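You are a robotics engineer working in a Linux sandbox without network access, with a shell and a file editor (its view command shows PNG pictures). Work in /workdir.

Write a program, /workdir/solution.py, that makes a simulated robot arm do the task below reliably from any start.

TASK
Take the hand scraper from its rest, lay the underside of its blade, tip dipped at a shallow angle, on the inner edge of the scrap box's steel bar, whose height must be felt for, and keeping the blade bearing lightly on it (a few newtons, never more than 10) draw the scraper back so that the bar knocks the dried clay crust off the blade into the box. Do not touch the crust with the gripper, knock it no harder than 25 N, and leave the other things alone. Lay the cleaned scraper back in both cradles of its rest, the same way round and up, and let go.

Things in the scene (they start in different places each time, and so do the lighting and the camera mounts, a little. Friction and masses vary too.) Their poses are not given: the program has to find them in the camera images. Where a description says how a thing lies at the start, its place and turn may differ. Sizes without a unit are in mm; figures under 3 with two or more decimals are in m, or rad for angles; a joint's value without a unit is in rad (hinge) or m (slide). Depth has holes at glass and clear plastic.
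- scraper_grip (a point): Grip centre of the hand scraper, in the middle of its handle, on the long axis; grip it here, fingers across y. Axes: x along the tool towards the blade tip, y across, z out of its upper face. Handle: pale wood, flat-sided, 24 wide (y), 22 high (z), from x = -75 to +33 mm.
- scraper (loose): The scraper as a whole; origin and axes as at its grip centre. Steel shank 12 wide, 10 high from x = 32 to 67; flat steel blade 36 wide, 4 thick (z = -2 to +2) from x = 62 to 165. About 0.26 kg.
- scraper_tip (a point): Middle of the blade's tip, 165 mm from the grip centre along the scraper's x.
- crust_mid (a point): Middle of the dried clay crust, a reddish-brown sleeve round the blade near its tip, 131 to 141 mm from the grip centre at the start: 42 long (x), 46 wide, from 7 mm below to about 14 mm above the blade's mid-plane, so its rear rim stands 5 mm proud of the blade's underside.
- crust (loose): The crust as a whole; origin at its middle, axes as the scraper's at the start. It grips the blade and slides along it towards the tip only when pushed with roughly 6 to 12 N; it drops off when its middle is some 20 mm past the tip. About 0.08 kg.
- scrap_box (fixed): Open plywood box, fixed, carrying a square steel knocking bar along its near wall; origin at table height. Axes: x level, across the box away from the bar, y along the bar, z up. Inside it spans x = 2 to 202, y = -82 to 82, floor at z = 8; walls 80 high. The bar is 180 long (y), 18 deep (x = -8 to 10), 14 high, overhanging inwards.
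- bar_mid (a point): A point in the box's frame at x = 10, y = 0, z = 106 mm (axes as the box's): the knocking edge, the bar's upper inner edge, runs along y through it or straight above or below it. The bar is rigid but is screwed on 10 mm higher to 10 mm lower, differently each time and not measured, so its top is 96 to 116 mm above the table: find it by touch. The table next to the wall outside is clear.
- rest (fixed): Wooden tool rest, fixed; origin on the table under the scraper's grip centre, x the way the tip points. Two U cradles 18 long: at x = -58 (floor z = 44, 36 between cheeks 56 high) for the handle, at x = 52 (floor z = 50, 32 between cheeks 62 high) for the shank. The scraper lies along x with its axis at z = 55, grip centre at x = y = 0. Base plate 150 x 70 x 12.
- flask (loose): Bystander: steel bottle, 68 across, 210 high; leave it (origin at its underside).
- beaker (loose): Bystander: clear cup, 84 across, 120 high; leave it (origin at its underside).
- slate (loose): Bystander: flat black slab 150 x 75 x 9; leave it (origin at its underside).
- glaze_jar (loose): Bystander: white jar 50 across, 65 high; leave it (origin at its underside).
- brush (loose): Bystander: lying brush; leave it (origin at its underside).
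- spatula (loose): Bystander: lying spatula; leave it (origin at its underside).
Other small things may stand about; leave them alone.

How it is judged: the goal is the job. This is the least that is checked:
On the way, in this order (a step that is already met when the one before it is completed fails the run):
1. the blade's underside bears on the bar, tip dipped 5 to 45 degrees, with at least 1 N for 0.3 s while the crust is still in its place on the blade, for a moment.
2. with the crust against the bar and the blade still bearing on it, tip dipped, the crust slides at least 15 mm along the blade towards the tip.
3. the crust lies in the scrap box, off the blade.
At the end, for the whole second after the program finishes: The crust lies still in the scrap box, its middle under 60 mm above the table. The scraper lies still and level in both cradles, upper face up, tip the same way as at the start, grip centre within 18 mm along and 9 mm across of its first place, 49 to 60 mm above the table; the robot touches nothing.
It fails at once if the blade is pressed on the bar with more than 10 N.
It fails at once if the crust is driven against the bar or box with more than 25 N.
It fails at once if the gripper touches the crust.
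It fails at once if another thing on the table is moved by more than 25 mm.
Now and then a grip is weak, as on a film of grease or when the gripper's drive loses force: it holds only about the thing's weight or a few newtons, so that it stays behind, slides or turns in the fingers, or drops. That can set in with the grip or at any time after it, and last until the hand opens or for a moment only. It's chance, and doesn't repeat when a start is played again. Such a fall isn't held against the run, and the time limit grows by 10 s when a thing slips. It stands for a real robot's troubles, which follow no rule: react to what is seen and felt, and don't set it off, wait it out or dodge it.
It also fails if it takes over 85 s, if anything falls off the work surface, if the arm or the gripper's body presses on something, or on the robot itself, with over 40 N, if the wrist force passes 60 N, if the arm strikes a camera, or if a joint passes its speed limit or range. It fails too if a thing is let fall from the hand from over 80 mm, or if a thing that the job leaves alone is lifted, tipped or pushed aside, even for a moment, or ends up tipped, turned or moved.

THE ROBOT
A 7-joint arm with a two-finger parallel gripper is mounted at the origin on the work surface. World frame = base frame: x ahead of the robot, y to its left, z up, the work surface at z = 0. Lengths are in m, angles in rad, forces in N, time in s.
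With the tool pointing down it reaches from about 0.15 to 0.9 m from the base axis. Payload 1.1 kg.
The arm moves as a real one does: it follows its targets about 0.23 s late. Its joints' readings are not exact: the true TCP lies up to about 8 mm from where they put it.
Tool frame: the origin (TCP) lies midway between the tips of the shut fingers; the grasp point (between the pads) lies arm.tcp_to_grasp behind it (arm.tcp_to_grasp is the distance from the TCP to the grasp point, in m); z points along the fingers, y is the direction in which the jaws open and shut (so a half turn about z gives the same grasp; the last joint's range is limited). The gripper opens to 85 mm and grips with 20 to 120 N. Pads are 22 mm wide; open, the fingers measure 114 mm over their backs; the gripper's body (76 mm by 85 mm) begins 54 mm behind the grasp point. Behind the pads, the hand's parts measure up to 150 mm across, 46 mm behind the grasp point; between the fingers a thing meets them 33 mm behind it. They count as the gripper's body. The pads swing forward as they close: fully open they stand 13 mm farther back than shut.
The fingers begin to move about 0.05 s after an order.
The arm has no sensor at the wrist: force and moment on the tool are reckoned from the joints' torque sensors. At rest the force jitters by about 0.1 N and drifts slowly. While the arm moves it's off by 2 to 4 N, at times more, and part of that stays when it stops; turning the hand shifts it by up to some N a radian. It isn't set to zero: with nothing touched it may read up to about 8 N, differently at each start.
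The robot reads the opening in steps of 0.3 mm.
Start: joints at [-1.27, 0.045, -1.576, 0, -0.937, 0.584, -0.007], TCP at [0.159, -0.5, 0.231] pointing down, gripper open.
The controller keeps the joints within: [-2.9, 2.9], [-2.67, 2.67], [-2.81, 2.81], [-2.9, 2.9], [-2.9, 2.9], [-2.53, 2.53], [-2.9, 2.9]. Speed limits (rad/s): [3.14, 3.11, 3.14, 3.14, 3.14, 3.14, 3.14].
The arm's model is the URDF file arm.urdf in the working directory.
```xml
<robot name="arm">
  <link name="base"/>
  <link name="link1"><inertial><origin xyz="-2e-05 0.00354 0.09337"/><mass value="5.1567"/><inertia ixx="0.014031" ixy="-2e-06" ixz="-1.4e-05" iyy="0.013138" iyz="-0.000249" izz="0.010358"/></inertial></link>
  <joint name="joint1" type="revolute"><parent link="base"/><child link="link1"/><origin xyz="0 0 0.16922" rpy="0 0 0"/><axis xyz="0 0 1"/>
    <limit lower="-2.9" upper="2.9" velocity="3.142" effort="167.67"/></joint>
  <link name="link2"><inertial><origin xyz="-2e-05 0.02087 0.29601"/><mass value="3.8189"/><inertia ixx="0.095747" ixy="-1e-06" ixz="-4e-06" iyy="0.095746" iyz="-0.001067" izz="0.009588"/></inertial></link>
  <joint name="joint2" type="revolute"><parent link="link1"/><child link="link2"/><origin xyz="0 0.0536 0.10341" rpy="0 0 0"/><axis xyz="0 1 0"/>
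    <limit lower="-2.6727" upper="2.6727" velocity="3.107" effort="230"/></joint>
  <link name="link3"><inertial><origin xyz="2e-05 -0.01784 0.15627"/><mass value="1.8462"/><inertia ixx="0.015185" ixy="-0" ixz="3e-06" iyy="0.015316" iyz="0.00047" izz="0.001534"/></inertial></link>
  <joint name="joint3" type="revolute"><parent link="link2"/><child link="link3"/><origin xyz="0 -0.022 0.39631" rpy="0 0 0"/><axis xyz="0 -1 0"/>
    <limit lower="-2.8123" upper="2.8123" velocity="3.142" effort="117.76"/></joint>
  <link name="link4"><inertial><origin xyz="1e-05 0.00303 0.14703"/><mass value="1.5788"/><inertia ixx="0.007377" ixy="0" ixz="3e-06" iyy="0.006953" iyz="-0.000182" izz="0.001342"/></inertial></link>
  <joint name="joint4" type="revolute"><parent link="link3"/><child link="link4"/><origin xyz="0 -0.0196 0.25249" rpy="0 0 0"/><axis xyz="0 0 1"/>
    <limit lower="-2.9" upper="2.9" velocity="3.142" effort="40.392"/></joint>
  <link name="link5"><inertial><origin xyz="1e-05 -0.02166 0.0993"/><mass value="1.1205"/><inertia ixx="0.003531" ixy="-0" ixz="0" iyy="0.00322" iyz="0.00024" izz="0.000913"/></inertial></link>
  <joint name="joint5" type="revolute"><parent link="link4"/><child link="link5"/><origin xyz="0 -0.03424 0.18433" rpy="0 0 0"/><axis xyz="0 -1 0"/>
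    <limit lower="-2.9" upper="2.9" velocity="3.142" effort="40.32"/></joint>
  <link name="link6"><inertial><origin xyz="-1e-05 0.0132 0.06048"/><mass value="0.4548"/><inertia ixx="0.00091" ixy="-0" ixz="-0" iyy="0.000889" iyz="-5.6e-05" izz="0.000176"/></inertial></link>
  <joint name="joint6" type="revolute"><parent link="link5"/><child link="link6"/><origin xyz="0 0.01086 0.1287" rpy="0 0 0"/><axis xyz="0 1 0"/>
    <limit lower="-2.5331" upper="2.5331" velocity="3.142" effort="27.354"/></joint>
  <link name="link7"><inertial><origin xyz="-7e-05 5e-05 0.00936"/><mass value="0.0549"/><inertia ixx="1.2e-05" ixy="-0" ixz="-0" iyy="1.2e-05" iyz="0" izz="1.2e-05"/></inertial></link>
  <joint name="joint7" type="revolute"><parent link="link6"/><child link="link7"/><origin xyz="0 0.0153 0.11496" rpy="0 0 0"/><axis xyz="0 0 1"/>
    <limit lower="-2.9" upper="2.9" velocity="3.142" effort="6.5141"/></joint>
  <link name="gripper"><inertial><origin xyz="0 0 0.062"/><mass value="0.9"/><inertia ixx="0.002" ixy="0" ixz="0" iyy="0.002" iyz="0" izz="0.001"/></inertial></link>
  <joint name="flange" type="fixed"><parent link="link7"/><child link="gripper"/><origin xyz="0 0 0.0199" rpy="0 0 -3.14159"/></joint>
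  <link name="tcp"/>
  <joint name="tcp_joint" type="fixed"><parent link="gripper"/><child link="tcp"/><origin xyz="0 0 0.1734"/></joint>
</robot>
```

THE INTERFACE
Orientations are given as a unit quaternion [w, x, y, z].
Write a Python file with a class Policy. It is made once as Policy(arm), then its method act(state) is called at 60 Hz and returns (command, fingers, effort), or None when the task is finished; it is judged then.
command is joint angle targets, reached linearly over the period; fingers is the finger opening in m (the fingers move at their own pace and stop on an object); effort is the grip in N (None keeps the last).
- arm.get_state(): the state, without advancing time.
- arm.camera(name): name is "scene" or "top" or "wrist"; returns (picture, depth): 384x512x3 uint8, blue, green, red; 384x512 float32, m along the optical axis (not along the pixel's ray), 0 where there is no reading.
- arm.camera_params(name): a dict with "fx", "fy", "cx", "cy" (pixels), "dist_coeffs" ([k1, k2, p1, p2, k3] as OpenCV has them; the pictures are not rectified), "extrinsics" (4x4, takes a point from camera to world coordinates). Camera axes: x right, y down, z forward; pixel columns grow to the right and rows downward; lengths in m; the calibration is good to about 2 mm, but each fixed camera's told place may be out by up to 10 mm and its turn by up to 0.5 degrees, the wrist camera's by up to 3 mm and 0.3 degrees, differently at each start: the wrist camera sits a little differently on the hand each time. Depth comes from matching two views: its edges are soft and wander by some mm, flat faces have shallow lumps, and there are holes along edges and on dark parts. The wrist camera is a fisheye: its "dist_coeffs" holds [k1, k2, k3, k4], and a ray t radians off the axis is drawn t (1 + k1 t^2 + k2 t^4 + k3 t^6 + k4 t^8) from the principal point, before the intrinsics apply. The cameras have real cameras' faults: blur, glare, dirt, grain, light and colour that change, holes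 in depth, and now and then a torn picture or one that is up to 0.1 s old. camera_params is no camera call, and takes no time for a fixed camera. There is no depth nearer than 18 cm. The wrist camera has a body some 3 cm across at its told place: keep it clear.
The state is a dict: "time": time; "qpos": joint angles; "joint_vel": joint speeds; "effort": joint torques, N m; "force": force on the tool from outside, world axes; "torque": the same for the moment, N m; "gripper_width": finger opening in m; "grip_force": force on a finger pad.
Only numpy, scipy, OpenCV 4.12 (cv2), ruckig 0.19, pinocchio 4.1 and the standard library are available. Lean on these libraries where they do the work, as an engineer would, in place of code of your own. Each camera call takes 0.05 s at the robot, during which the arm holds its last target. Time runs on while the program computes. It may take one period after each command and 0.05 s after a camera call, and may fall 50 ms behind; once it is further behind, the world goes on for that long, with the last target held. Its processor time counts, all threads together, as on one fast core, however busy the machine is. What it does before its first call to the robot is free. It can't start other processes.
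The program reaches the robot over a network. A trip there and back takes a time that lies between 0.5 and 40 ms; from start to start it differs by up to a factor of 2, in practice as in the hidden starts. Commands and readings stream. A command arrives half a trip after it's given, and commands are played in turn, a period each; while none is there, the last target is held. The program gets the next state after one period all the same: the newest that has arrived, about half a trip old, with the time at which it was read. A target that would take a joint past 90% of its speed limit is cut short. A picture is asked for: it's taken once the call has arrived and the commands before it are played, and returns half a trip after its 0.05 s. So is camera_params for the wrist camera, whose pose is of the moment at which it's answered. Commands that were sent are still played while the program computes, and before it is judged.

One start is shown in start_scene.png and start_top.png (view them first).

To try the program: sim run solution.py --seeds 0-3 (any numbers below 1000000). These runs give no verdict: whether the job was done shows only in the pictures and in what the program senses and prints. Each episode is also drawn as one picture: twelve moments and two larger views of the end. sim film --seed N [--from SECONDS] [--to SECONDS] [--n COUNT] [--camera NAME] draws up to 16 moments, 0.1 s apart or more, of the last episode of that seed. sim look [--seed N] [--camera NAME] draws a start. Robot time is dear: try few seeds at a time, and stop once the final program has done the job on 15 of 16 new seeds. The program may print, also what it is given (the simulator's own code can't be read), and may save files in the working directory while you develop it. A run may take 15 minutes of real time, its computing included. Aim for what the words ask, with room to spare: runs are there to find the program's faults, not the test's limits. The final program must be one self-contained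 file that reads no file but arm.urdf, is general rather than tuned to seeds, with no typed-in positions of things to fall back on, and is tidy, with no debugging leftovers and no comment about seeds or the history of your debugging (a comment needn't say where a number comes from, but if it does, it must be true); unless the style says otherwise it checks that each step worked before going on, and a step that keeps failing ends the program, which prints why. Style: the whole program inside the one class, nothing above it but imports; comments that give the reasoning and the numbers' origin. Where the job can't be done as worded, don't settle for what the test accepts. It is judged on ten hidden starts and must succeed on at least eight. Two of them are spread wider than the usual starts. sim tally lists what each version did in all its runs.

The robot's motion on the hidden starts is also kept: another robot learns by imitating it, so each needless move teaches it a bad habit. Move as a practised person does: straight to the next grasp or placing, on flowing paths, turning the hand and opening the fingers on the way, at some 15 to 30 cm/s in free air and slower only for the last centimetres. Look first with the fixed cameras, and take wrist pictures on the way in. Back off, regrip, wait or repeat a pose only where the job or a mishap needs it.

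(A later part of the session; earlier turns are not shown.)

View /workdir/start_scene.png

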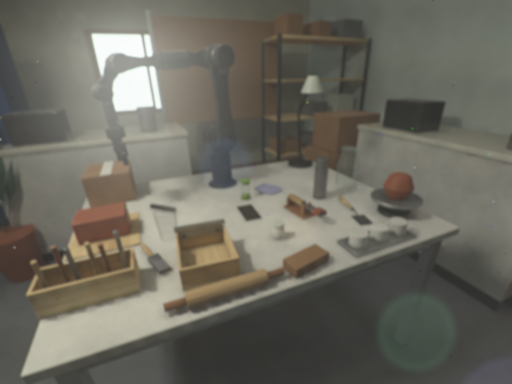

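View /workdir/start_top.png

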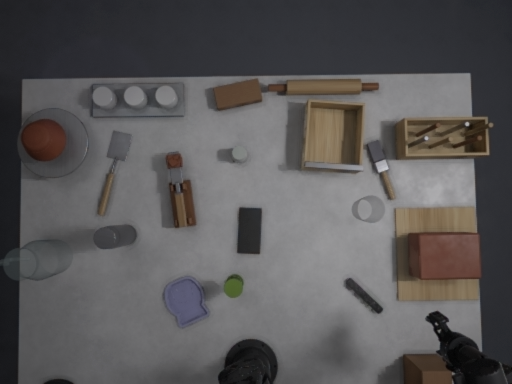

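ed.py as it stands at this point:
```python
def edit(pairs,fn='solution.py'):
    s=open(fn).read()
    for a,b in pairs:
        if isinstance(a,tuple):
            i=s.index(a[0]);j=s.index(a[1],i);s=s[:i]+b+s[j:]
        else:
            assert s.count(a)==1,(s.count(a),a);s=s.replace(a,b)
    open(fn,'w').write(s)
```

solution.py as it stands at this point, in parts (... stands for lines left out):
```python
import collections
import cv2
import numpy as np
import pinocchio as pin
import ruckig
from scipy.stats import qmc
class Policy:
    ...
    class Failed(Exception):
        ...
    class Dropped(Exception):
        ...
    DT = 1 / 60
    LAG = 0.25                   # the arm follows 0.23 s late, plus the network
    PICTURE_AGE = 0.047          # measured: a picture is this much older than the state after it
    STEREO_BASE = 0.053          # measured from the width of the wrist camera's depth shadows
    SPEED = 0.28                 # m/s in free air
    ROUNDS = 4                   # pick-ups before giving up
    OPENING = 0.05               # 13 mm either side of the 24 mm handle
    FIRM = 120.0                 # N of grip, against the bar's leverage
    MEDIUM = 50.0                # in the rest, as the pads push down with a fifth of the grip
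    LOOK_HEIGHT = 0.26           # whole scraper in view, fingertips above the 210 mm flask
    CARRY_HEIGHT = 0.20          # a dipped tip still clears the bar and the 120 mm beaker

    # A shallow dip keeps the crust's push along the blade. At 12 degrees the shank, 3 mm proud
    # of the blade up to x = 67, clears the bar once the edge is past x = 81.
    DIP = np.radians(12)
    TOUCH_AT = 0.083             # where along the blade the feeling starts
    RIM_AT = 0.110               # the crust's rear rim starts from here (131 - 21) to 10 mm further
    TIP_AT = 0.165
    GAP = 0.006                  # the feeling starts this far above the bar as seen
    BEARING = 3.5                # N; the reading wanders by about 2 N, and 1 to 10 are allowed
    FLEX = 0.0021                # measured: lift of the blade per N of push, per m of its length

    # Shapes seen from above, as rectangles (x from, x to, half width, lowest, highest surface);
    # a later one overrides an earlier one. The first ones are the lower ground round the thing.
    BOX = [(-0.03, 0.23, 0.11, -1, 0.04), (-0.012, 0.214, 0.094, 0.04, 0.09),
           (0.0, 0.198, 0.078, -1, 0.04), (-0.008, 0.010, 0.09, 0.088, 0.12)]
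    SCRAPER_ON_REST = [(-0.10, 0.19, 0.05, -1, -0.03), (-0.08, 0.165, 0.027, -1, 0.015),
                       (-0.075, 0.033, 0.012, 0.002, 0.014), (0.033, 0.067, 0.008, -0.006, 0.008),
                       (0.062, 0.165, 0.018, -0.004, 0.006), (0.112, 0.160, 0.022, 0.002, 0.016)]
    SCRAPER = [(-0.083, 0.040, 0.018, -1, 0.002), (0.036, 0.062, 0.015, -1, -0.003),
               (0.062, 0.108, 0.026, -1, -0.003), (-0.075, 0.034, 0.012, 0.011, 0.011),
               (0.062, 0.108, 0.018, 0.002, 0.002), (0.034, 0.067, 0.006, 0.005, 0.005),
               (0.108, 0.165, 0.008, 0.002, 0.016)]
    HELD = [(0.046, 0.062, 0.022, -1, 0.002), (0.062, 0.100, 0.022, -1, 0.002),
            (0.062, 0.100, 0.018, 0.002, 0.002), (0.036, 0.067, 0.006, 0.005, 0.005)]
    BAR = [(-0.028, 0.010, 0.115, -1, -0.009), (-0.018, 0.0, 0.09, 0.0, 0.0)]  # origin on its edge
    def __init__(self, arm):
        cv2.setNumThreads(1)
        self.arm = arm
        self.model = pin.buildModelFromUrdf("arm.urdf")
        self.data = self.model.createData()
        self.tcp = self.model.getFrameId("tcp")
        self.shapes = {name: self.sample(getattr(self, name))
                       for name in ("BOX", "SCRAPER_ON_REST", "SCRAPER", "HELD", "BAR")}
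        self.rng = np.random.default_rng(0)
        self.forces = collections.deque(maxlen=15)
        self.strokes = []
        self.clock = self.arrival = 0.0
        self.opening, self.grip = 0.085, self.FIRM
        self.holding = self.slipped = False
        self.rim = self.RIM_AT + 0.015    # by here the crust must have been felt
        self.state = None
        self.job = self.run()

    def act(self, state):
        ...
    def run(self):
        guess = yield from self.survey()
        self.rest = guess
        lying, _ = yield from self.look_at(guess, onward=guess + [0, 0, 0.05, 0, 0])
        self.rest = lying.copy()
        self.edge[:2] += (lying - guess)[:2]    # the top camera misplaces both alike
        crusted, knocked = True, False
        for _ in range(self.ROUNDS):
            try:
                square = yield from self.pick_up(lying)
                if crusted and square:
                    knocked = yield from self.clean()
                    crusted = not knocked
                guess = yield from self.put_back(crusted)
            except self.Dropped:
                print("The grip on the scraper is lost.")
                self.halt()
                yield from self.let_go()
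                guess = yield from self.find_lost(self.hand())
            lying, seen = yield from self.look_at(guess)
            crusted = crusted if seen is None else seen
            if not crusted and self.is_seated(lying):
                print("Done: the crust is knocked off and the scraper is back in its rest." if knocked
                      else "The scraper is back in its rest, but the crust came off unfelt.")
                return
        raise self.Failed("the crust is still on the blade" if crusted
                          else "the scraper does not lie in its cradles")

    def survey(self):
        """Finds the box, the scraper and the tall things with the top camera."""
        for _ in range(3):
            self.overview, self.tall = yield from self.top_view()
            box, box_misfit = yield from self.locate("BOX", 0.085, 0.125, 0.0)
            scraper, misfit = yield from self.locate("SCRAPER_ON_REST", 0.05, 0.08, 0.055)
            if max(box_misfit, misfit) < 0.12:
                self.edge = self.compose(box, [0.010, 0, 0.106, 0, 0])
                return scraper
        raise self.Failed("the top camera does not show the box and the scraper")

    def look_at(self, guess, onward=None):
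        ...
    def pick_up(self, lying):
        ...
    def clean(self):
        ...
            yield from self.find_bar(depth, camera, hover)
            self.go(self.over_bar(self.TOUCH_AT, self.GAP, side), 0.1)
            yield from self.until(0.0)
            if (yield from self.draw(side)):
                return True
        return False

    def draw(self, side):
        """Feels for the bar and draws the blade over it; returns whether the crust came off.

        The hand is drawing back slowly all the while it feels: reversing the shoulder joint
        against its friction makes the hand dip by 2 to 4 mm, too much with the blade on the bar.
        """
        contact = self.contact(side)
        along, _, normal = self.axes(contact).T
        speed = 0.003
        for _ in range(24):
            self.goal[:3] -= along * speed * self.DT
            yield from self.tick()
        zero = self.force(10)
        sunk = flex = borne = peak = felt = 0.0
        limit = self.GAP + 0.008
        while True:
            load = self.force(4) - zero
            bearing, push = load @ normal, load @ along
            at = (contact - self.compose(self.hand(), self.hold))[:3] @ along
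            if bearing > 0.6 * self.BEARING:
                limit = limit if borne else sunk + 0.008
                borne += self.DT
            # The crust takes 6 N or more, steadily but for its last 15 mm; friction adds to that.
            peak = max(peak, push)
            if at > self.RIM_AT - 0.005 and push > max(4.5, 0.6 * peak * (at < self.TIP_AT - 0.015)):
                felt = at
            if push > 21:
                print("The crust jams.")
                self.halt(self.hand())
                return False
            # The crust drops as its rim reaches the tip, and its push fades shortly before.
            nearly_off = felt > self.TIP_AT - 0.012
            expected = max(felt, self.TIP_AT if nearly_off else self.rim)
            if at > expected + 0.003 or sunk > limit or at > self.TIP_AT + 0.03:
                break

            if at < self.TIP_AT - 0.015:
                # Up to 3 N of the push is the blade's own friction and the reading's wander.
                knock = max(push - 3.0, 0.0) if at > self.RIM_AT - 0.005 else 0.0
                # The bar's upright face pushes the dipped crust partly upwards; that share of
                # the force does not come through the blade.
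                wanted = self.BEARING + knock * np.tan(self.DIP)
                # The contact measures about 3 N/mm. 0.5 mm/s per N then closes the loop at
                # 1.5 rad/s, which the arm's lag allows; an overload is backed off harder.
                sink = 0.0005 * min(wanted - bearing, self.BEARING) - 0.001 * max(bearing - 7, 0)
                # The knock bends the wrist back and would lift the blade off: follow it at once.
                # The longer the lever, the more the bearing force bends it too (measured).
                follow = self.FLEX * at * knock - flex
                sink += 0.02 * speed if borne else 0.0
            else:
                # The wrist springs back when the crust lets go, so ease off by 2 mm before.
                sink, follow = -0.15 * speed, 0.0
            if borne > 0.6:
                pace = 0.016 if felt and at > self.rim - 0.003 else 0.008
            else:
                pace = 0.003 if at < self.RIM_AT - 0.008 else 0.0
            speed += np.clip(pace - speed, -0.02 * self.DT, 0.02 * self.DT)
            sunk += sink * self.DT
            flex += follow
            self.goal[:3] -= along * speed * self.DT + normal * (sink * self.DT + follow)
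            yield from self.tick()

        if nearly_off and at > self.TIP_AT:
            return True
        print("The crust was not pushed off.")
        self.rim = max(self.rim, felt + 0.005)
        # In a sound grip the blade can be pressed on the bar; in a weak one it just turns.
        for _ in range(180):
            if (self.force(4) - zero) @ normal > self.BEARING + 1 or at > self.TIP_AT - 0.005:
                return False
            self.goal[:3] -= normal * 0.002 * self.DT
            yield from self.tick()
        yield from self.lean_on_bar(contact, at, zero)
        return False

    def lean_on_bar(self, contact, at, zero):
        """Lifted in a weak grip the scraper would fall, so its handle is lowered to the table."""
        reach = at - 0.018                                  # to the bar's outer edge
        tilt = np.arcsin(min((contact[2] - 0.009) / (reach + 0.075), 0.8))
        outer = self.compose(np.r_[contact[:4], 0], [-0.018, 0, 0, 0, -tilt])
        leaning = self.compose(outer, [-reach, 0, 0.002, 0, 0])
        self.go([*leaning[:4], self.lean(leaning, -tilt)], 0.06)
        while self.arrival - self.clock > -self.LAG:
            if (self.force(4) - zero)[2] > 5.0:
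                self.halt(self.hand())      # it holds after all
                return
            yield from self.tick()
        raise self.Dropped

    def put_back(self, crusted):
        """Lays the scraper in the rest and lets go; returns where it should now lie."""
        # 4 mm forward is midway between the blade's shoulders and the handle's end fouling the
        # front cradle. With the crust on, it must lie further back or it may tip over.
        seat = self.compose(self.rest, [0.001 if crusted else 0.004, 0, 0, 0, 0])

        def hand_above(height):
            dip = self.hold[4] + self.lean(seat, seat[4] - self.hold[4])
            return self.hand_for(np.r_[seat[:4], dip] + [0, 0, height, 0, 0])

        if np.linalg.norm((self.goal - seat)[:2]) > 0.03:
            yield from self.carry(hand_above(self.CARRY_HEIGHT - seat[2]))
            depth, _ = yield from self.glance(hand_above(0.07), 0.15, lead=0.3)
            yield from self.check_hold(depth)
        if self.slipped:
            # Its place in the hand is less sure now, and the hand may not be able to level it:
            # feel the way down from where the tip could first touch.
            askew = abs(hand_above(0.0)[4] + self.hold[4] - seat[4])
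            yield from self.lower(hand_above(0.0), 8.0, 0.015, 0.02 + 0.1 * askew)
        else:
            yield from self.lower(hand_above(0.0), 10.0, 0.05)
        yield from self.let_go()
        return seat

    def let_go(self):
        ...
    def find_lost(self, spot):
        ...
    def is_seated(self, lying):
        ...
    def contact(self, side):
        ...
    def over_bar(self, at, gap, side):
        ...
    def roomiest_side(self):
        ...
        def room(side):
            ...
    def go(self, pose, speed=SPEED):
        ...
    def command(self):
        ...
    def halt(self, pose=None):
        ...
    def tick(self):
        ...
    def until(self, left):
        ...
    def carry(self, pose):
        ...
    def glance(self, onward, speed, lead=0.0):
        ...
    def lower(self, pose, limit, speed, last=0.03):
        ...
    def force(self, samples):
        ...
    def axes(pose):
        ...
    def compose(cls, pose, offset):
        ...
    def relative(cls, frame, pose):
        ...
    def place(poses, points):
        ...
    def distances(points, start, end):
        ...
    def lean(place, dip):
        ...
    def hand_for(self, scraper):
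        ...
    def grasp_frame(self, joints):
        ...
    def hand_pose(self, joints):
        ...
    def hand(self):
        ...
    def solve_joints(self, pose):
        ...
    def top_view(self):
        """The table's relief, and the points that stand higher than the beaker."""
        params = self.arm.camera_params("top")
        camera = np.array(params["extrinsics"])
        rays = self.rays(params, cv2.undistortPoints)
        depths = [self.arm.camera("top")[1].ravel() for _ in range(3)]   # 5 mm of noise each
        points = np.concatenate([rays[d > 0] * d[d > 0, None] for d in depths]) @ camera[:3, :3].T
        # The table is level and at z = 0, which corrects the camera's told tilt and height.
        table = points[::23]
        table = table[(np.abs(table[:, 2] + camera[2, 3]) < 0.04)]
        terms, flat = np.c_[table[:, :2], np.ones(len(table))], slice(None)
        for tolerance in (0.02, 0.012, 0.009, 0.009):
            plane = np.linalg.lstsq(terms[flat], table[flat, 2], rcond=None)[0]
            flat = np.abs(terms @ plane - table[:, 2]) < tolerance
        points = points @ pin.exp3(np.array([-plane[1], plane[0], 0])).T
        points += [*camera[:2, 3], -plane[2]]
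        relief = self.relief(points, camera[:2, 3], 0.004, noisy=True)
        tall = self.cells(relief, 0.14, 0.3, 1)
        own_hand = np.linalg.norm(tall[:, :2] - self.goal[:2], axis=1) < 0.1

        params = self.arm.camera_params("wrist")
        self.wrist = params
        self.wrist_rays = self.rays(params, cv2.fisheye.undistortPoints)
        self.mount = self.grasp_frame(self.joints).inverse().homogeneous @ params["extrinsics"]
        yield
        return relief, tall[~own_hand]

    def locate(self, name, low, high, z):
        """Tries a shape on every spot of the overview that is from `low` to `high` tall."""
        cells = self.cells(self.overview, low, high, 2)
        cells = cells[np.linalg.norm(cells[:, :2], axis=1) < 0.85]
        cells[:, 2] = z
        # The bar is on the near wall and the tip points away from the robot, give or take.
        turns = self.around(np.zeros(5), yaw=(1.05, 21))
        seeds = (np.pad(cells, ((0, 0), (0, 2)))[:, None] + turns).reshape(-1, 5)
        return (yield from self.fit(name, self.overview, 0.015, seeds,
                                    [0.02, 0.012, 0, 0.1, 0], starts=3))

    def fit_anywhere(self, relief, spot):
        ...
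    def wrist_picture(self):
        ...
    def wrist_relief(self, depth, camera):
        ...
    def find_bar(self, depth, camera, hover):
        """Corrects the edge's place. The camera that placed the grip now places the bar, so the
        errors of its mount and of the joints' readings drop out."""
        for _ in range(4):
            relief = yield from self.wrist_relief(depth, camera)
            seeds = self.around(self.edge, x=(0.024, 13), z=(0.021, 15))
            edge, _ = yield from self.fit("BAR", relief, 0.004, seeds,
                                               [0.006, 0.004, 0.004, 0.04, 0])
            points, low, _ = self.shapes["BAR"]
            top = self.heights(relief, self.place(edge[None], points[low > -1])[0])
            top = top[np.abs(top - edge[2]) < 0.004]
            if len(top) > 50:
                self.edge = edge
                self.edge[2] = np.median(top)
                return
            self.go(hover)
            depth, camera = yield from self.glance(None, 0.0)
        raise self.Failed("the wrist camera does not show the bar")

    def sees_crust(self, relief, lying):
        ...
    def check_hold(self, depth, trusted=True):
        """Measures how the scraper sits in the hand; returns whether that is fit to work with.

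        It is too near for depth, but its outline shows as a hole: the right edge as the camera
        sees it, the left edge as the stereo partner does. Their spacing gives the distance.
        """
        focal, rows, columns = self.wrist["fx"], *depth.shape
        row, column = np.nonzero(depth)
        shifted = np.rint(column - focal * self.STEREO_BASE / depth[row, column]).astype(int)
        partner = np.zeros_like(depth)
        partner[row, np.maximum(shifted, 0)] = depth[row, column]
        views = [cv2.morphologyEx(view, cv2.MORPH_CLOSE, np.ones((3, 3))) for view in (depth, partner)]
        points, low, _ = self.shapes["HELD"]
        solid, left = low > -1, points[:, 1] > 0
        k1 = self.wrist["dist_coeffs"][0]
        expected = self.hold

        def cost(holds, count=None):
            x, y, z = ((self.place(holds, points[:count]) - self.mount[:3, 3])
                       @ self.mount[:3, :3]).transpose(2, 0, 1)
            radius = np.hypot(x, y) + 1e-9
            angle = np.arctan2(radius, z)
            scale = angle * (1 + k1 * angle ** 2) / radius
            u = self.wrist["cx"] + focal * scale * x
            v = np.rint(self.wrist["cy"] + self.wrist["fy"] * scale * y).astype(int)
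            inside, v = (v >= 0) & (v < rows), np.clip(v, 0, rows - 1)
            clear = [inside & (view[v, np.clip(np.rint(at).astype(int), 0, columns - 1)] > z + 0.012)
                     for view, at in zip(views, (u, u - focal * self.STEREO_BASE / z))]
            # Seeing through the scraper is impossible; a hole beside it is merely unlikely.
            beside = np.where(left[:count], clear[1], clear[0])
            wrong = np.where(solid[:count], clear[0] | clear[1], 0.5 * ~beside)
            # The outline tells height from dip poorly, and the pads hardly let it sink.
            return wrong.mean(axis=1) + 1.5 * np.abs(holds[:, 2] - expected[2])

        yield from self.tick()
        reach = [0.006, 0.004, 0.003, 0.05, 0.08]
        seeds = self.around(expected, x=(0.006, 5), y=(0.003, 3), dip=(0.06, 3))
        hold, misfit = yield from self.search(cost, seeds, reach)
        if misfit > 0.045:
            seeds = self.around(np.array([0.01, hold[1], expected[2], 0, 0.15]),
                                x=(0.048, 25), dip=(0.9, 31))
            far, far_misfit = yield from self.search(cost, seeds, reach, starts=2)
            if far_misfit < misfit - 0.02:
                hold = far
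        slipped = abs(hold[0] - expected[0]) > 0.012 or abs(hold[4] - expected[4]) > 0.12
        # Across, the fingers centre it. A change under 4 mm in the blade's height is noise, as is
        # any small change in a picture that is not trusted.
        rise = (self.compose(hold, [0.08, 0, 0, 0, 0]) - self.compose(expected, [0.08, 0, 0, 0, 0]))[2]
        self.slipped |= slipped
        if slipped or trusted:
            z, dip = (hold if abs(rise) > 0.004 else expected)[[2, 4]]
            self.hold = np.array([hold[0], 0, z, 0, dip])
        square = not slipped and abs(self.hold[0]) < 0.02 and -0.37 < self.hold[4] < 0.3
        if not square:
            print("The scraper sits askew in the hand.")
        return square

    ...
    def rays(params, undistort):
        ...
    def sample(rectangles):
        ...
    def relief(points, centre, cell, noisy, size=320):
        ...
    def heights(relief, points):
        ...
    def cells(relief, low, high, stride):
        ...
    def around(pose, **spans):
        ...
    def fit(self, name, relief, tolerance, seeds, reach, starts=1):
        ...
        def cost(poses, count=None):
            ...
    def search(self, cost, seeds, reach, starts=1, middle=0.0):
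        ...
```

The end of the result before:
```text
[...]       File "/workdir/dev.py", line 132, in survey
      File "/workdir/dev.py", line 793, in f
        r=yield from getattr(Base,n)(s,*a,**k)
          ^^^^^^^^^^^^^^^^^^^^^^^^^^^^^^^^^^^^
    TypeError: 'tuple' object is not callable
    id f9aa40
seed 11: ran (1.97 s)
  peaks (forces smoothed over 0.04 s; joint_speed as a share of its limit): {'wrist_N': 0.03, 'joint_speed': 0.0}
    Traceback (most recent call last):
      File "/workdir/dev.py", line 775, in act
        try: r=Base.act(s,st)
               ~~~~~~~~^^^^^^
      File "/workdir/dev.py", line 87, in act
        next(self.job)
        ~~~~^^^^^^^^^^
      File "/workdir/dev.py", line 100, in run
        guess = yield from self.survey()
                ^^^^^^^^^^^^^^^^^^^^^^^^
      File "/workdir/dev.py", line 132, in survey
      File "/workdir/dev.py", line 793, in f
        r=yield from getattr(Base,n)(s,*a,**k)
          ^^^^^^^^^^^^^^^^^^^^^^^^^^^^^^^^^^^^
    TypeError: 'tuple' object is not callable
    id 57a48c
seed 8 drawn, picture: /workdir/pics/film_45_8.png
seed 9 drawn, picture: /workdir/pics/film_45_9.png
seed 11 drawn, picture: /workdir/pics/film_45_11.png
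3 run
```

```bash
cd /workdir; sed -i 's/s\.fit=r/s.lastfit=r/; s/s\.fit\[/s.lastfit[/g' wrap.txt
python3 - <<'E'
from ed import edit
edit([
("    RIM_AT = 0.110               # the crust's rear rim starts from here (131 - 21) to 10 mm further\n","    RIM_AT = 0.110               # the crust's rear rim: from here (131 - 21) to 10 mm further\n"),
("GAP = 0.006 ","GAP = 0.005 "),
("    # a later one overrides an earlier one. The first ones are the lower ground round the thing.\n",
 "    # a later one overrides an earlier one, and a lowest of -1 marks lower ground by the thing.\n"
 "    # The sizes are the task's, widened in the first two for the top camera's blur.\n"),
("        self.state = None\n        self.job","""        self.state = self.joints = self.goal = self.wrist_bend = None
        self.wrist = self.wrist_rays = self.mount = None
        self.overview = self.tall = None
        self.rest = self.edge = None      # the scraper's first pose; the middle of the bar's edge
        self.hold = None                  # the scraper's pose in the hand
        self.job"""),
("        guess = yield from self.survey()\n        self.rest = guess\n","        self.learn_wrist_camera()\n        self.rest = guess = yield from self.survey()\n"),
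("                self.halt()\n                yield from self.let_go()","                self.rim += 0.02                # a fall may shift the crust\n                self.halt()\n                yield from self.let_go()"),
('''print("Done: the crust is knocked off and the scraper is back in its rest." if knocked
                      else "The scraper is back in its rest, but the crust came off unfelt.")''',
 '''print("Done: the crust is knocked off and the scraper is back." if knocked else
                      "The scraper is back, but the crust was not felt to come off at the bar.")'''),
("self.overview, self.tall = yield from self.top_view()","self.overview, self.tall = self.top_view()"),
(("\n        params = self.arm.camera_params(\"wrist\")","    def locate"),'''        return relief, tall[~own_hand]

    def learn_wrist_camera(self):
        """Its place on the hand is asked for once, at rest, so later pictures cost one call."""
        self.wrist = self.arm.camera_params("wrist")
        self.wrist_rays = self.rays(self.wrist, cv2.fisheye.undistortPoints)
        self.mount = self.grasp_frame(self.joints).inverse().homogeneous @ self.wrist["extrinsics"]

'''),
("table = table[(np.abs(table[:, 2] + camera[2, 3]) < 0.04)]","table = table[np.abs(table[:, 2] + camera[2, 3]) < 0.04]"),
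('''edge, _ = yield from self.fit("BAR", relief, 0.004, seeds,
                                               [0.006, 0.004, 0.004, 0.04, 0])''','''edge, _ = yield from self.fit("BAR", relief, 0.004, seeds,
                                          [0.006, 0.004, 0.004, 0.04, 0])'''),
("if misfit > 0.045:","if misfit > 0.07:"),
(("    def draw(self, side)","    def put_back"),'''    def draw(self, side):
        """Feels for the bar and draws the blade over it; returns whether the crust came off.

        The hand is drawing back slowly all the while it feels: reversing the shoulder joint
        against its friction makes the hand dip by 2 to 4 mm, too much with the blade on the bar.
        """
        contact = self.contact(side)
        along, _, normal = self.axes(contact).T
        speed = 0.003
        # The force reading is zeroed once the arm has caught up, in the same slow motion.
        for _ in range(24):
            self.goal[:3] -= along * speed * self.DT
            yield from self.tick()
        zero = self.force(10)
        sunk = flex = 0.0            # how far the force loop and the flex have lowered the hand
        borne = 0.0                  # time for which the blade has borne on the bar
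        peak = felt = 0.0            # the highest push, and where the crust was last felt
        deepest = self.GAP + 0.008
        while True:
            load = self.force(4) - zero
            bearing, push = load @ normal, load @ along
            at = (contact - self.compose(self.hand(), self.hold))[:3] @ along
            near_rim, near_tip = at > self.RIM_AT - 0.005, at > self.TIP_AT - 0.015
            if bearing > 0.6 * self.BEARING:
                deepest = deepest if borne else sunk + 0.008
                borne += self.DT
            if push > 21:
                print("The crust jams.")
                self.halt(self.hand())
                return False
            # The crust takes 6 N or more, fading only shortly before its rim reaches the tip.
            peak = max(peak, push)
            if near_rim and push > max(4.5, 0.0 if near_tip else 0.6 * peak):
                felt = at
            nearly_off = felt > self.TIP_AT - 0.012
            expected = max(felt, self.TIP_AT if nearly_off else min(self.rim, self.TIP_AT))
            if at > expected + 0.003 or sunk > deepest or at > self.TIP_AT + 0.03:
                break

            if near_tip:
                # The wrist springs back when the crust lets go, so ease off by 2 mm before.
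                sink, follow = -0.15 * speed, 0.0
            else:
                # About 3 N of the push is the blade's own friction and the reading's wander.
                knock = max(push - 3.0, 0.0) if near_rim else 0.0
                # The bar's upright face pushes the dipped crust partly upwards; that share of
                # the force does not come through the blade.
                wanted = self.BEARING + knock * np.tan(self.DIP)
                # The contact measures about 3 N/mm. 0.5 mm/s per N then closes the loop at
                # 1.5 rad/s, which the arm's lag allows; an overload is backed off harder.
                sink = 0.0005 * min(wanted - bearing, self.BEARING) - 0.001 * max(bearing - 7, 0)
                # The same force bends the wrist more as the lever grows.
                sink += 0.02 * speed if borne else 0.0
                # The knock bends the wrist back and would lift the blade off: follow it at once.
                follow = self.FLEX * at * knock - flex
            if borne > 0.6:
                pace = 0.016 if felt and at > self.rim - 0.003 else 0.008
            else:                    # the crust must not reach the bar before the blade bears
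                pace = 0.003 if at < self.RIM_AT - 0.008 else 0.0
            speed += np.clip(pace - speed, -0.02 * self.DT, 0.02 * self.DT)
            sunk += sink * self.DT
            flex += follow
            self.goal[:3] -= along * speed * self.DT + normal * (sink * self.DT + follow)
            yield from self.tick()

        if nearly_off and at > self.TIP_AT:
            return True
        print("The crust was not pushed off.")
        self.rim = max(self.rim + 0.01, felt + 0.005)
        if at < self.TIP_AT - 0.005 and not (yield from self.can_press(normal, zero)):
            yield from self.lean_on_bar(contact, at, zero)
        return False

    def can_press(self, normal, zero):
        """In a sound grip 6 mm are enough to press the blade on the bar; in a weak one it turns."""
        for _ in range(180):
            if (self.force(4) - zero) @ normal > self.BEARING + 1:
                return True
            self.goal[:3] -= normal * 0.002 * self.DT
            yield from self.tick()
        return False

    def lean_on_bar(self, contact, at, zero):
        """Lifted in a weak grip the scraper would fall, so its handle is lowered to the table."""
        print("The grip is weak: leaning the scraper on the bar.")
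        reach = at - 0.018                  # to the bar's outer edge; the handle is 75 mm more
        tilt = np.arcsin(min((contact[2] - 0.009) / (reach + 0.075), 0.8))
        outer = self.compose(np.r_[contact[:4], 0], [-0.018, 0, 0, 0, -tilt])
        leaning = self.compose(outer, [-reach, 0, 0.002, 0, 0])
        self.go([*leaning[:4], self.lean(leaning, -tilt)], 0.06)
        while self.arrival - self.clock > -self.LAG:
            if (self.force(4) - zero)[2] > 6.0:
                self.halt(self.hand())      # the handle is down, or the grip holds after all
                if self.goal[2] > leaning[2] + 0.015:
                    return
            yield from self.tick()
        raise self.Dropped

'''),
])
E
awk 'length>100{print FILENAME":"FNR": "$0}' solution.py; sed -n '/def put_back/,/def solve_joints/p' solution.py
cat solution.py wrap.txt tamper.txt > dev.py; sim run dev.py --seeds 8,9,11 | grep -v -e locate -e printed
```

```text
solution.py:372:         """Adds a straight, jerk-limited stroke to `pose`. Strokes that overlap add up to a curve."""
solution.py:455:         """`offset` is given in `pose`'s frame. Angles add, as a dipped frame is never much yawed."""
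solution.py:506:         # Far out it unfolds the wrist, whose axis is 290 mm above the grasp point, to spare the elbow.
solution.py:629:         views = [cv2.morphologyEx(view, cv2.MORPH_CLOSE, np.ones((3, 3))) for view in (depth, partner)]
solution.py:644:             clear = [inside & (view[v, np.clip(np.rint(at).astype(int), 0, columns - 1)] > z + 0.012)
solution.py:665:         rise = (self.compose(hold, [0.08, 0, 0, 0, 0]) - self.compose(expected, [0.08, 0, 0, 0, 0]))[2]
solution.py:680:         matrix = np.array([[params["fx"], 0, params["cx"]], [0, params["fy"], params["cy"]], [0, 0, 1]])
    def put_back(self, crusted):
        """Lays the scraper in the rest and lets go; returns where it should now lie."""
        # 4 mm forward is midway between the blade's shoulders and the handle's end fouling the
        # front cradle. With the crust on, it must lie further back or it may tip over.
        seat = self.compose(self.rest, [0.001 if crusted else 0.004, 0, 0, 0, 0])

        def hand_above(height):
            dip = self.hold[4] + self.lean(seat, seat[4] - self.hold[4])
            return self.hand_for(np.r_[seat[:4], dip] + [0, 0, height, 0, 0])

        if np.linalg.norm((self.goal - seat)[:2]) > 0.03:
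            yield from self.carry(hand_above(self.CARRY_HEIGHT - seat[2]))
            depth, _ = yield from self.glance(hand_above(0.07), 0.15, lead=0.3)
            yield from self.check_hold(depth)
        if self.slipped:
            # Its place in the hand is less sure now, and the hand may not be able to level it:
            # feel the way down from where the tip could first touch.
            askew = abs(hand_above(0.0)[4] + self.hold[4] - seat[4])
            yield from self.lower(hand_above(0.0), 8.0, 0.015, 0.02 + 0.1 * askew)
        else:
            yield from self.lower(hand_above(0.0), 10.0, 0.05)
        yield from self.let_go()
        return seat

    def let_go(self):
        self.holding = False
        self.opening = self.OPENING
        for _ in range(60):
            yield
            if self.state["gripper_width"] > 0.036:
                return
        raise self.Failed("the fingers do not open")

    def find_lost(self, spot):
        """Looks down on where the scraper was lost, for something of its shape that is new."""
        self.go([*self.goal[:2], self.LOOK_HEIGHT + 0.04, self.goal[3], 0])
        for shift in (0.0, -0.08, 0.08):
            self.go(self.compose([*spot[:2], self.goal[2], spot[3], 0], [shift, 0, 0, 0, 0]))
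            yield from self.until(-self.LAG)
            relief = yield from self.wrist_relief(*self.wrist_picture())
            pose, misfit = yield from self.fit_anywhere(relief, spot)
            if misfit < 0.13:
                return pose
        raise self.Failed("the dropped scraper cannot be found")

    def is_seated(self, lying):
        """In both cradles: the rest leaves 6 mm of play across, and a cheek lifts it by 9."""
        return bool(np.all(np.abs(self.relative(self.rest, lying))
                           < [0.014, 0.008, 0.004, 0.14, 0.045]))

    def contact(self, side):
        """The point of the edge that is used, dipped as the blade lies on it. The blade lies
        square to the bar: a crust that is pushed at one corner cocks and jams."""
        return self.compose(self.edge, [0, side, 0, 0, self.DIP])

    def over_bar(self, at, gap, side):
        """The hand's pose with the bar's edge `gap` under the blade's underside at x = `at`."""
        return self.hand_for(self.compose(self.contact(side), [-at, 0, gap + 0.002, 0, 0]))

    def roomiest_side(self):
        """The least shift along the bar that keeps the drawn hand clear of tall things."""
        def room(side):
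            ends = [self.compose(self.contact(side), [x, 0, 0, 0, 0]) for x in (-0.03, -0.17)]
            # The hand reaches up to 75 mm to either side; 25 more cover the top camera's errors.
            return min(self.distances(self.tall, *ends).min(initial=1.0), 0.1)
        # Within 48 mm of the middle the crust stays 11 mm from the box's walls.
        return max(sorted(np.linspace(-0.048, 0.048, 13), key=abs), key=room)

    # ------------------------------------------------------------------ motion

    def go(self, pose, speed=SPEED):
        """Adds a straight, jerk-limited stroke to `pose`. Strokes that overlap add up to a curve."""
        step = np.asarray(pose, float) - self.goal
        length = max(np.linalg.norm(step[:3]), 0.25 * np.abs(step[3:]).max(), 1e-6)
        limits, profile = ruckig.InputParameter(1), ruckig.Trajectory(1)
        limits.current_position, limits.target_position = [length], [0.0]
        limits.max_velocity, limits.max_acceleration, limits.max_jerk = [speed], [0.8], [4.0]
        ruckig.Ruckig(1).calculate(limits, profile)
        self.strokes.append((self.clock, profile, step / length))
        self.goal = self.goal + step
        self.arrival = max(self.arrival, self.clock + profile.duration)

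    def command(self):
        """The goal, less what is still to go of each stroke."""
        self.strokes = [s for s in self.strokes if self.clock < s[0] + s[1].duration]
        return self.goal - sum(direction * profile.at_time(self.clock - start)[0][0]
                               for start, profile, direction in self.strokes)

    def halt(self, pose=None):
        self.goal = self.command() if pose is None else pose
        self.strokes, self.arrival = [], self.clock

    def tick(self):
        yield
        if self.holding and self.state["gripper_width"] < 0.016:
            raise self.Dropped

    def until(self, left):
        """Runs until the strokes have `left` seconds to go (negative: ended so long ago)."""
        while self.arrival - self.clock > left:
            yield from self.tick()

    def carry(self, pose):
        """Takes the scraper up, over whatever stands in between and to `pose`, in one arc."""
        ends = [[self.compose(p, [x, 0, 0, 0, 0]) for p in (self.goal, pose)]
                for x in (-0.05, 0.05, 0.15)]
        between = np.min([self.distances(self.tall, *pair) for pair in ends], axis=0) < 0.06
        hang = self.TIP_AT * np.sin(max(self.hold[4], 0.0))
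        height = max(self.CARRY_HEIGHT + hang, pose[2],
                     self.tall[between, 2].max(initial=0.0) + 0.06 + hang)
        rise = height - self.goal[2]
        self.go(self.goal + [0, 0, rise, 0, 0])
        while self.command()[2] < height - min(0.055, 0.7 * rise) - 1e-4:
            yield from self.tick()
        self.go([*pose[:2], height, *pose[3:]])
        yield from self.until(0.45)
        self.go(pose)

    def glance(self, onward, speed, lead=0.0):
        """Takes a wrist picture in the bend between the present stroke and the one to `onward`,
        where the hand is slowest, so that neither the pause nor a late picture matters much."""
        yield from self.until(lead)
        if onward is not None:
            self.go(onward, speed)
        for _ in range(11):
            yield from self.tick()
        return self.wrist_picture()

    def lower(self, pose, limit, speed, last=0.03):
        """Comes down to `pose`, the `last` part at `speed`, and stops early at `limit` newtons."""
        zero = self.force(8)
        self.go(self.compose(pose, [0, 0, last, 0, 0]), 0.2)
        slow = False
        while not slow or self.arrival - self.clock > -self.LAG:
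            if not slow and self.arrival - self.clock < 0.25:
                self.go(pose, speed)
                slow = True
            yield from self.tick()
            if (self.force(3) - zero)[2] > limit:
                self.halt(self.hand())
                return

    def force(self, samples):
        """The mean of the last readings; four of them span the blade's chatter."""
        return np.mean(list(self.forces)[-samples:], axis=0)

    # ------------------------------------------------------------------ kinematics

    @staticmethod
    def axes(pose):
        return pin.rpy.rpyToMatrix(0.0, float(pose[4]), float(pose[3]))

    @classmethod
    def compose(cls, pose, offset):
        """`offset` is given in `pose`'s frame. Angles add, as a dipped frame is never much yawed."""
        return np.r_[pose[:3] + cls.axes(pose) @ offset[:3], np.add(pose[3:], offset[3:])]

    @classmethod
    def relative(cls, frame, pose):
        return np.r_[(pose - frame)[:3] @ cls.axes(frame), (pose - frame)[3:]]

    @staticmethod
    def place(poses, points):
        """Points of a shape (n, 3), put at each of the poses (m, 5): (m, n, 3)."""
        (cy, cd), (sy, sd) = np.cos(poses[:, 3:]).T, np.sin(poses[:, 3:]).T
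        rows = np.array([[cy * cd, sy * cd, -sd], [-sy, cy, 0 * cy], [cy * sd, sy * sd, cd]])
        return points @ rows.transpose(2, 0, 1) + poses[:, None, :3]

    @staticmethod
    def distances(points, start, end):
        """From points to a line segment, seen from above."""
        line, offsets = (end - start)[:2], points[:, :2] - start[:2]
        share = np.clip(offsets @ line / max(line @ line, 1e-9), 0, 1)
        return np.linalg.norm(offsets - share[:, None] * line, axis=1)

    @staticmethod
    def lean(place, dip):
        """As much of `dip` as the hand can take on. Leaning back near the base folds the elbow."""
        return np.clip(dip, -np.clip((np.linalg.norm(place[:2]) - 0.34) / 0.35, 0, 0.35), 0.45)

    def hand_for(self, scraper):
        hand = scraper - np.r_[0, 0, 0, self.hold[3:]]
        hand[:3] -= self.axes(hand) @ self.hold[:3]
        return hand

    def grasp_frame(self, joints):
        """The grasp point's frame with z up, as poses have it, where the tool's z is down."""
        pin.framesForwardKinematics(self.model, self.data, joints)
        flip = pin.SE3(np.diag([1.0, -1, -1]), np.array([0, 0, -self.arm.tcp_to_grasp]))
        return self.data.oMf[self.tcp] * flip

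    def hand_pose(self, joints):
        frame = self.grasp_frame(joints)
        _, dip, yaw = pin.rpy.matrixToRpy(frame.rotation)
        return np.r_[frame.translation, yaw, dip]

    def hand(self):
        return self.hand_pose(np.array(self.state["qpos"]))

    def solve_joints(self, pose):
seed 8: stopped at 85.00 s: out of time (85.0 s)
  peaks (forces smoothed over 0.04 s; joint_speed as a share of its limit): {'wrist_N': 11.7, 'joint_speed': 0.19}
    3.3 look_at (array([ 0.4571, -0.2277,  0.06  , -0.0401, -0.0121]), True)   0.056
    6.2 check_hold True [ 0.      0.      0.      0.     -0.6945] [-0.0552  1.2824 -1.5685 -0.1432 -0.2714] 0.040
    9.3 check_hold True [-0.0202  0.      0.      0.     -0.6945] [-0.0202  1.3603  1.4073 -0.0751  1.5199] 0.014
    9.4 find_bar None [0.5571 0.2632 0.1105 0.1657 0.    ]  0.095
    15.2 TAMPER ('draw', 5.0, 99, 0.02394) draw
    The crust was not pushed off.
    The grip is weak: leaning the scraper on the bar.
seed 9: ran (54.48 s)
  peaks (forces smoothed over 0.04 s; joint_speed as a share of its limit): {'wrist_N': 13.99, 'joint_speed': 0.37}
    4.9 look_at (array([ 0.5108,  0.2443,  0.0611,  0.2354, -0.0185]), True)   0.055
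    7.8 check_hold True [ 0.      0.      0.      0.     -1.0622] [-2.406  -0.416   0.3606 -0.1783  1.5686] 0.033
    11.0 check_hold True [-2.1452  0.      0.      0.     -1.0622] [-2.1452  0.0071 -2.3337 -0.2523 -1.0422] 0.013
    11.1 find_bar None [ 0.4475 -0.2533  0.1098  0.1603  0.    ]  0.091
    20.4 TAMPER ('draw', 8.5, 99, 0.02397) draw
    The crust was not pushed off.
    21.2 end tamper
    The grip on the scraper is lost.
    24.9 find_lost [ 0.3201 -0.2759  0.0508  0.1699 -0.5176]   0.045
    26.0 look_at (array([ 0.3198, -0.2757,  0.0505,  0.1663, -0.5157]), True)   0.084
    30.0 check_hold True [  3.4486   0.     -11.4938   0.     -16.7024] [  2.4221  -0.3914 -12.3449   0.0149 -16.4046] 0.028
    32.0 check_hold True [  2.5817   0.     -11.4938   0.     -16.7024] [  2.5817  -0.116  -12.1689  -0.0945 -16.39  ] 0.014
    32.1 find_bar None [ 0.448  -0.2498  0.1093  0.1626  0.    ]  0.127
    46.8 draw True   0.127
    49.8 check_hold True [  2.4141   0.     -11.4938   0.     -16.7024] [  2.4141  -0.2048 -11.9892  -0.0594 -16.4809] 0.010
    53.1 look_at (array([ 0.5157,  0.2449,  0.0611,  0.241 , -0.0177]), False)   0.062
    Done: the crust is knocked off and the scraper is back.
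    id f9aa40
seed 11: ran (38.9 s)
  peaks (forces smoothed over 0.04 s; joint_speed as a share of its limit): {'wrist_N': 30.86, 'joint_speed': 0.37}
    3.7 look_at (array([ 0.4301, -0.0546,  0.0577, -0.1652, -0.0147]), True)   0.061
    6.6 check_hold True [ 0.      0.      0.      0.     -0.8442] [ 1.1605  0.0072 -1.3181 -0.0079 -0.4131] 0.040
    7.5 TAMPER ('clean', 0.9, 0.09, 0.0242) carry
    7.7 end tamper
    The scraper sits askew in the hand.
    8.8 check_hold False [43.8259  0.     -0.1156  0.     16.6517] [43.8259 -2.9069 -0.1156  0.608  16.6517] 0.083
    The scraper sits askew in the hand.
    11.1 check_hold False [ 8.9756  0.     -1.0832  0.     32.8576] [ 8.9756 -0.6857 -1.0832 -0.5938 32.8576] 0.057
    14.7 look_at (array([ 0.422 , -0.0542,  0.0618, -0.1677, -0.0894]), True)   0.050
    18.6 check_hold True [  0.  -0. -12.   0.   0.] [ -0.4255  -0.0672 -14.0495   0.2356  -0.0125] 0.033
    20.7 check_hold True [ -0.343   0.    -12.      0.      0.   ] [ -0.343    0.0573 -12.1772   0.2467   0.8699] 0.015
    20.8 find_bar None [ 0.5854  0.0941  0.1118 -0.2153  0.    ]  0.094
    32.6 draw True   0.094
    34.2 check_hold True [ -0.1924   0.     -12.       0.       0.    ] [ -0.1924   0.0209 -11.9098  -0.0067  -0.0515] 0.008
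    37.6 look_at (array([ 0.4334, -0.0557,  0.0577, -0.1716, -0.0125]), False)   0.055
    Done: the crust is knocked off and the scraper is back.
    id 57a48c
seed 8 drawn, picture: /workdir/pics/film_48_8.png
seed 9 drawn, picture: /workdir/pics/film_48_9.png
seed 11 drawn, picture: /workdir/pics/film_48_11.png
3 run
```

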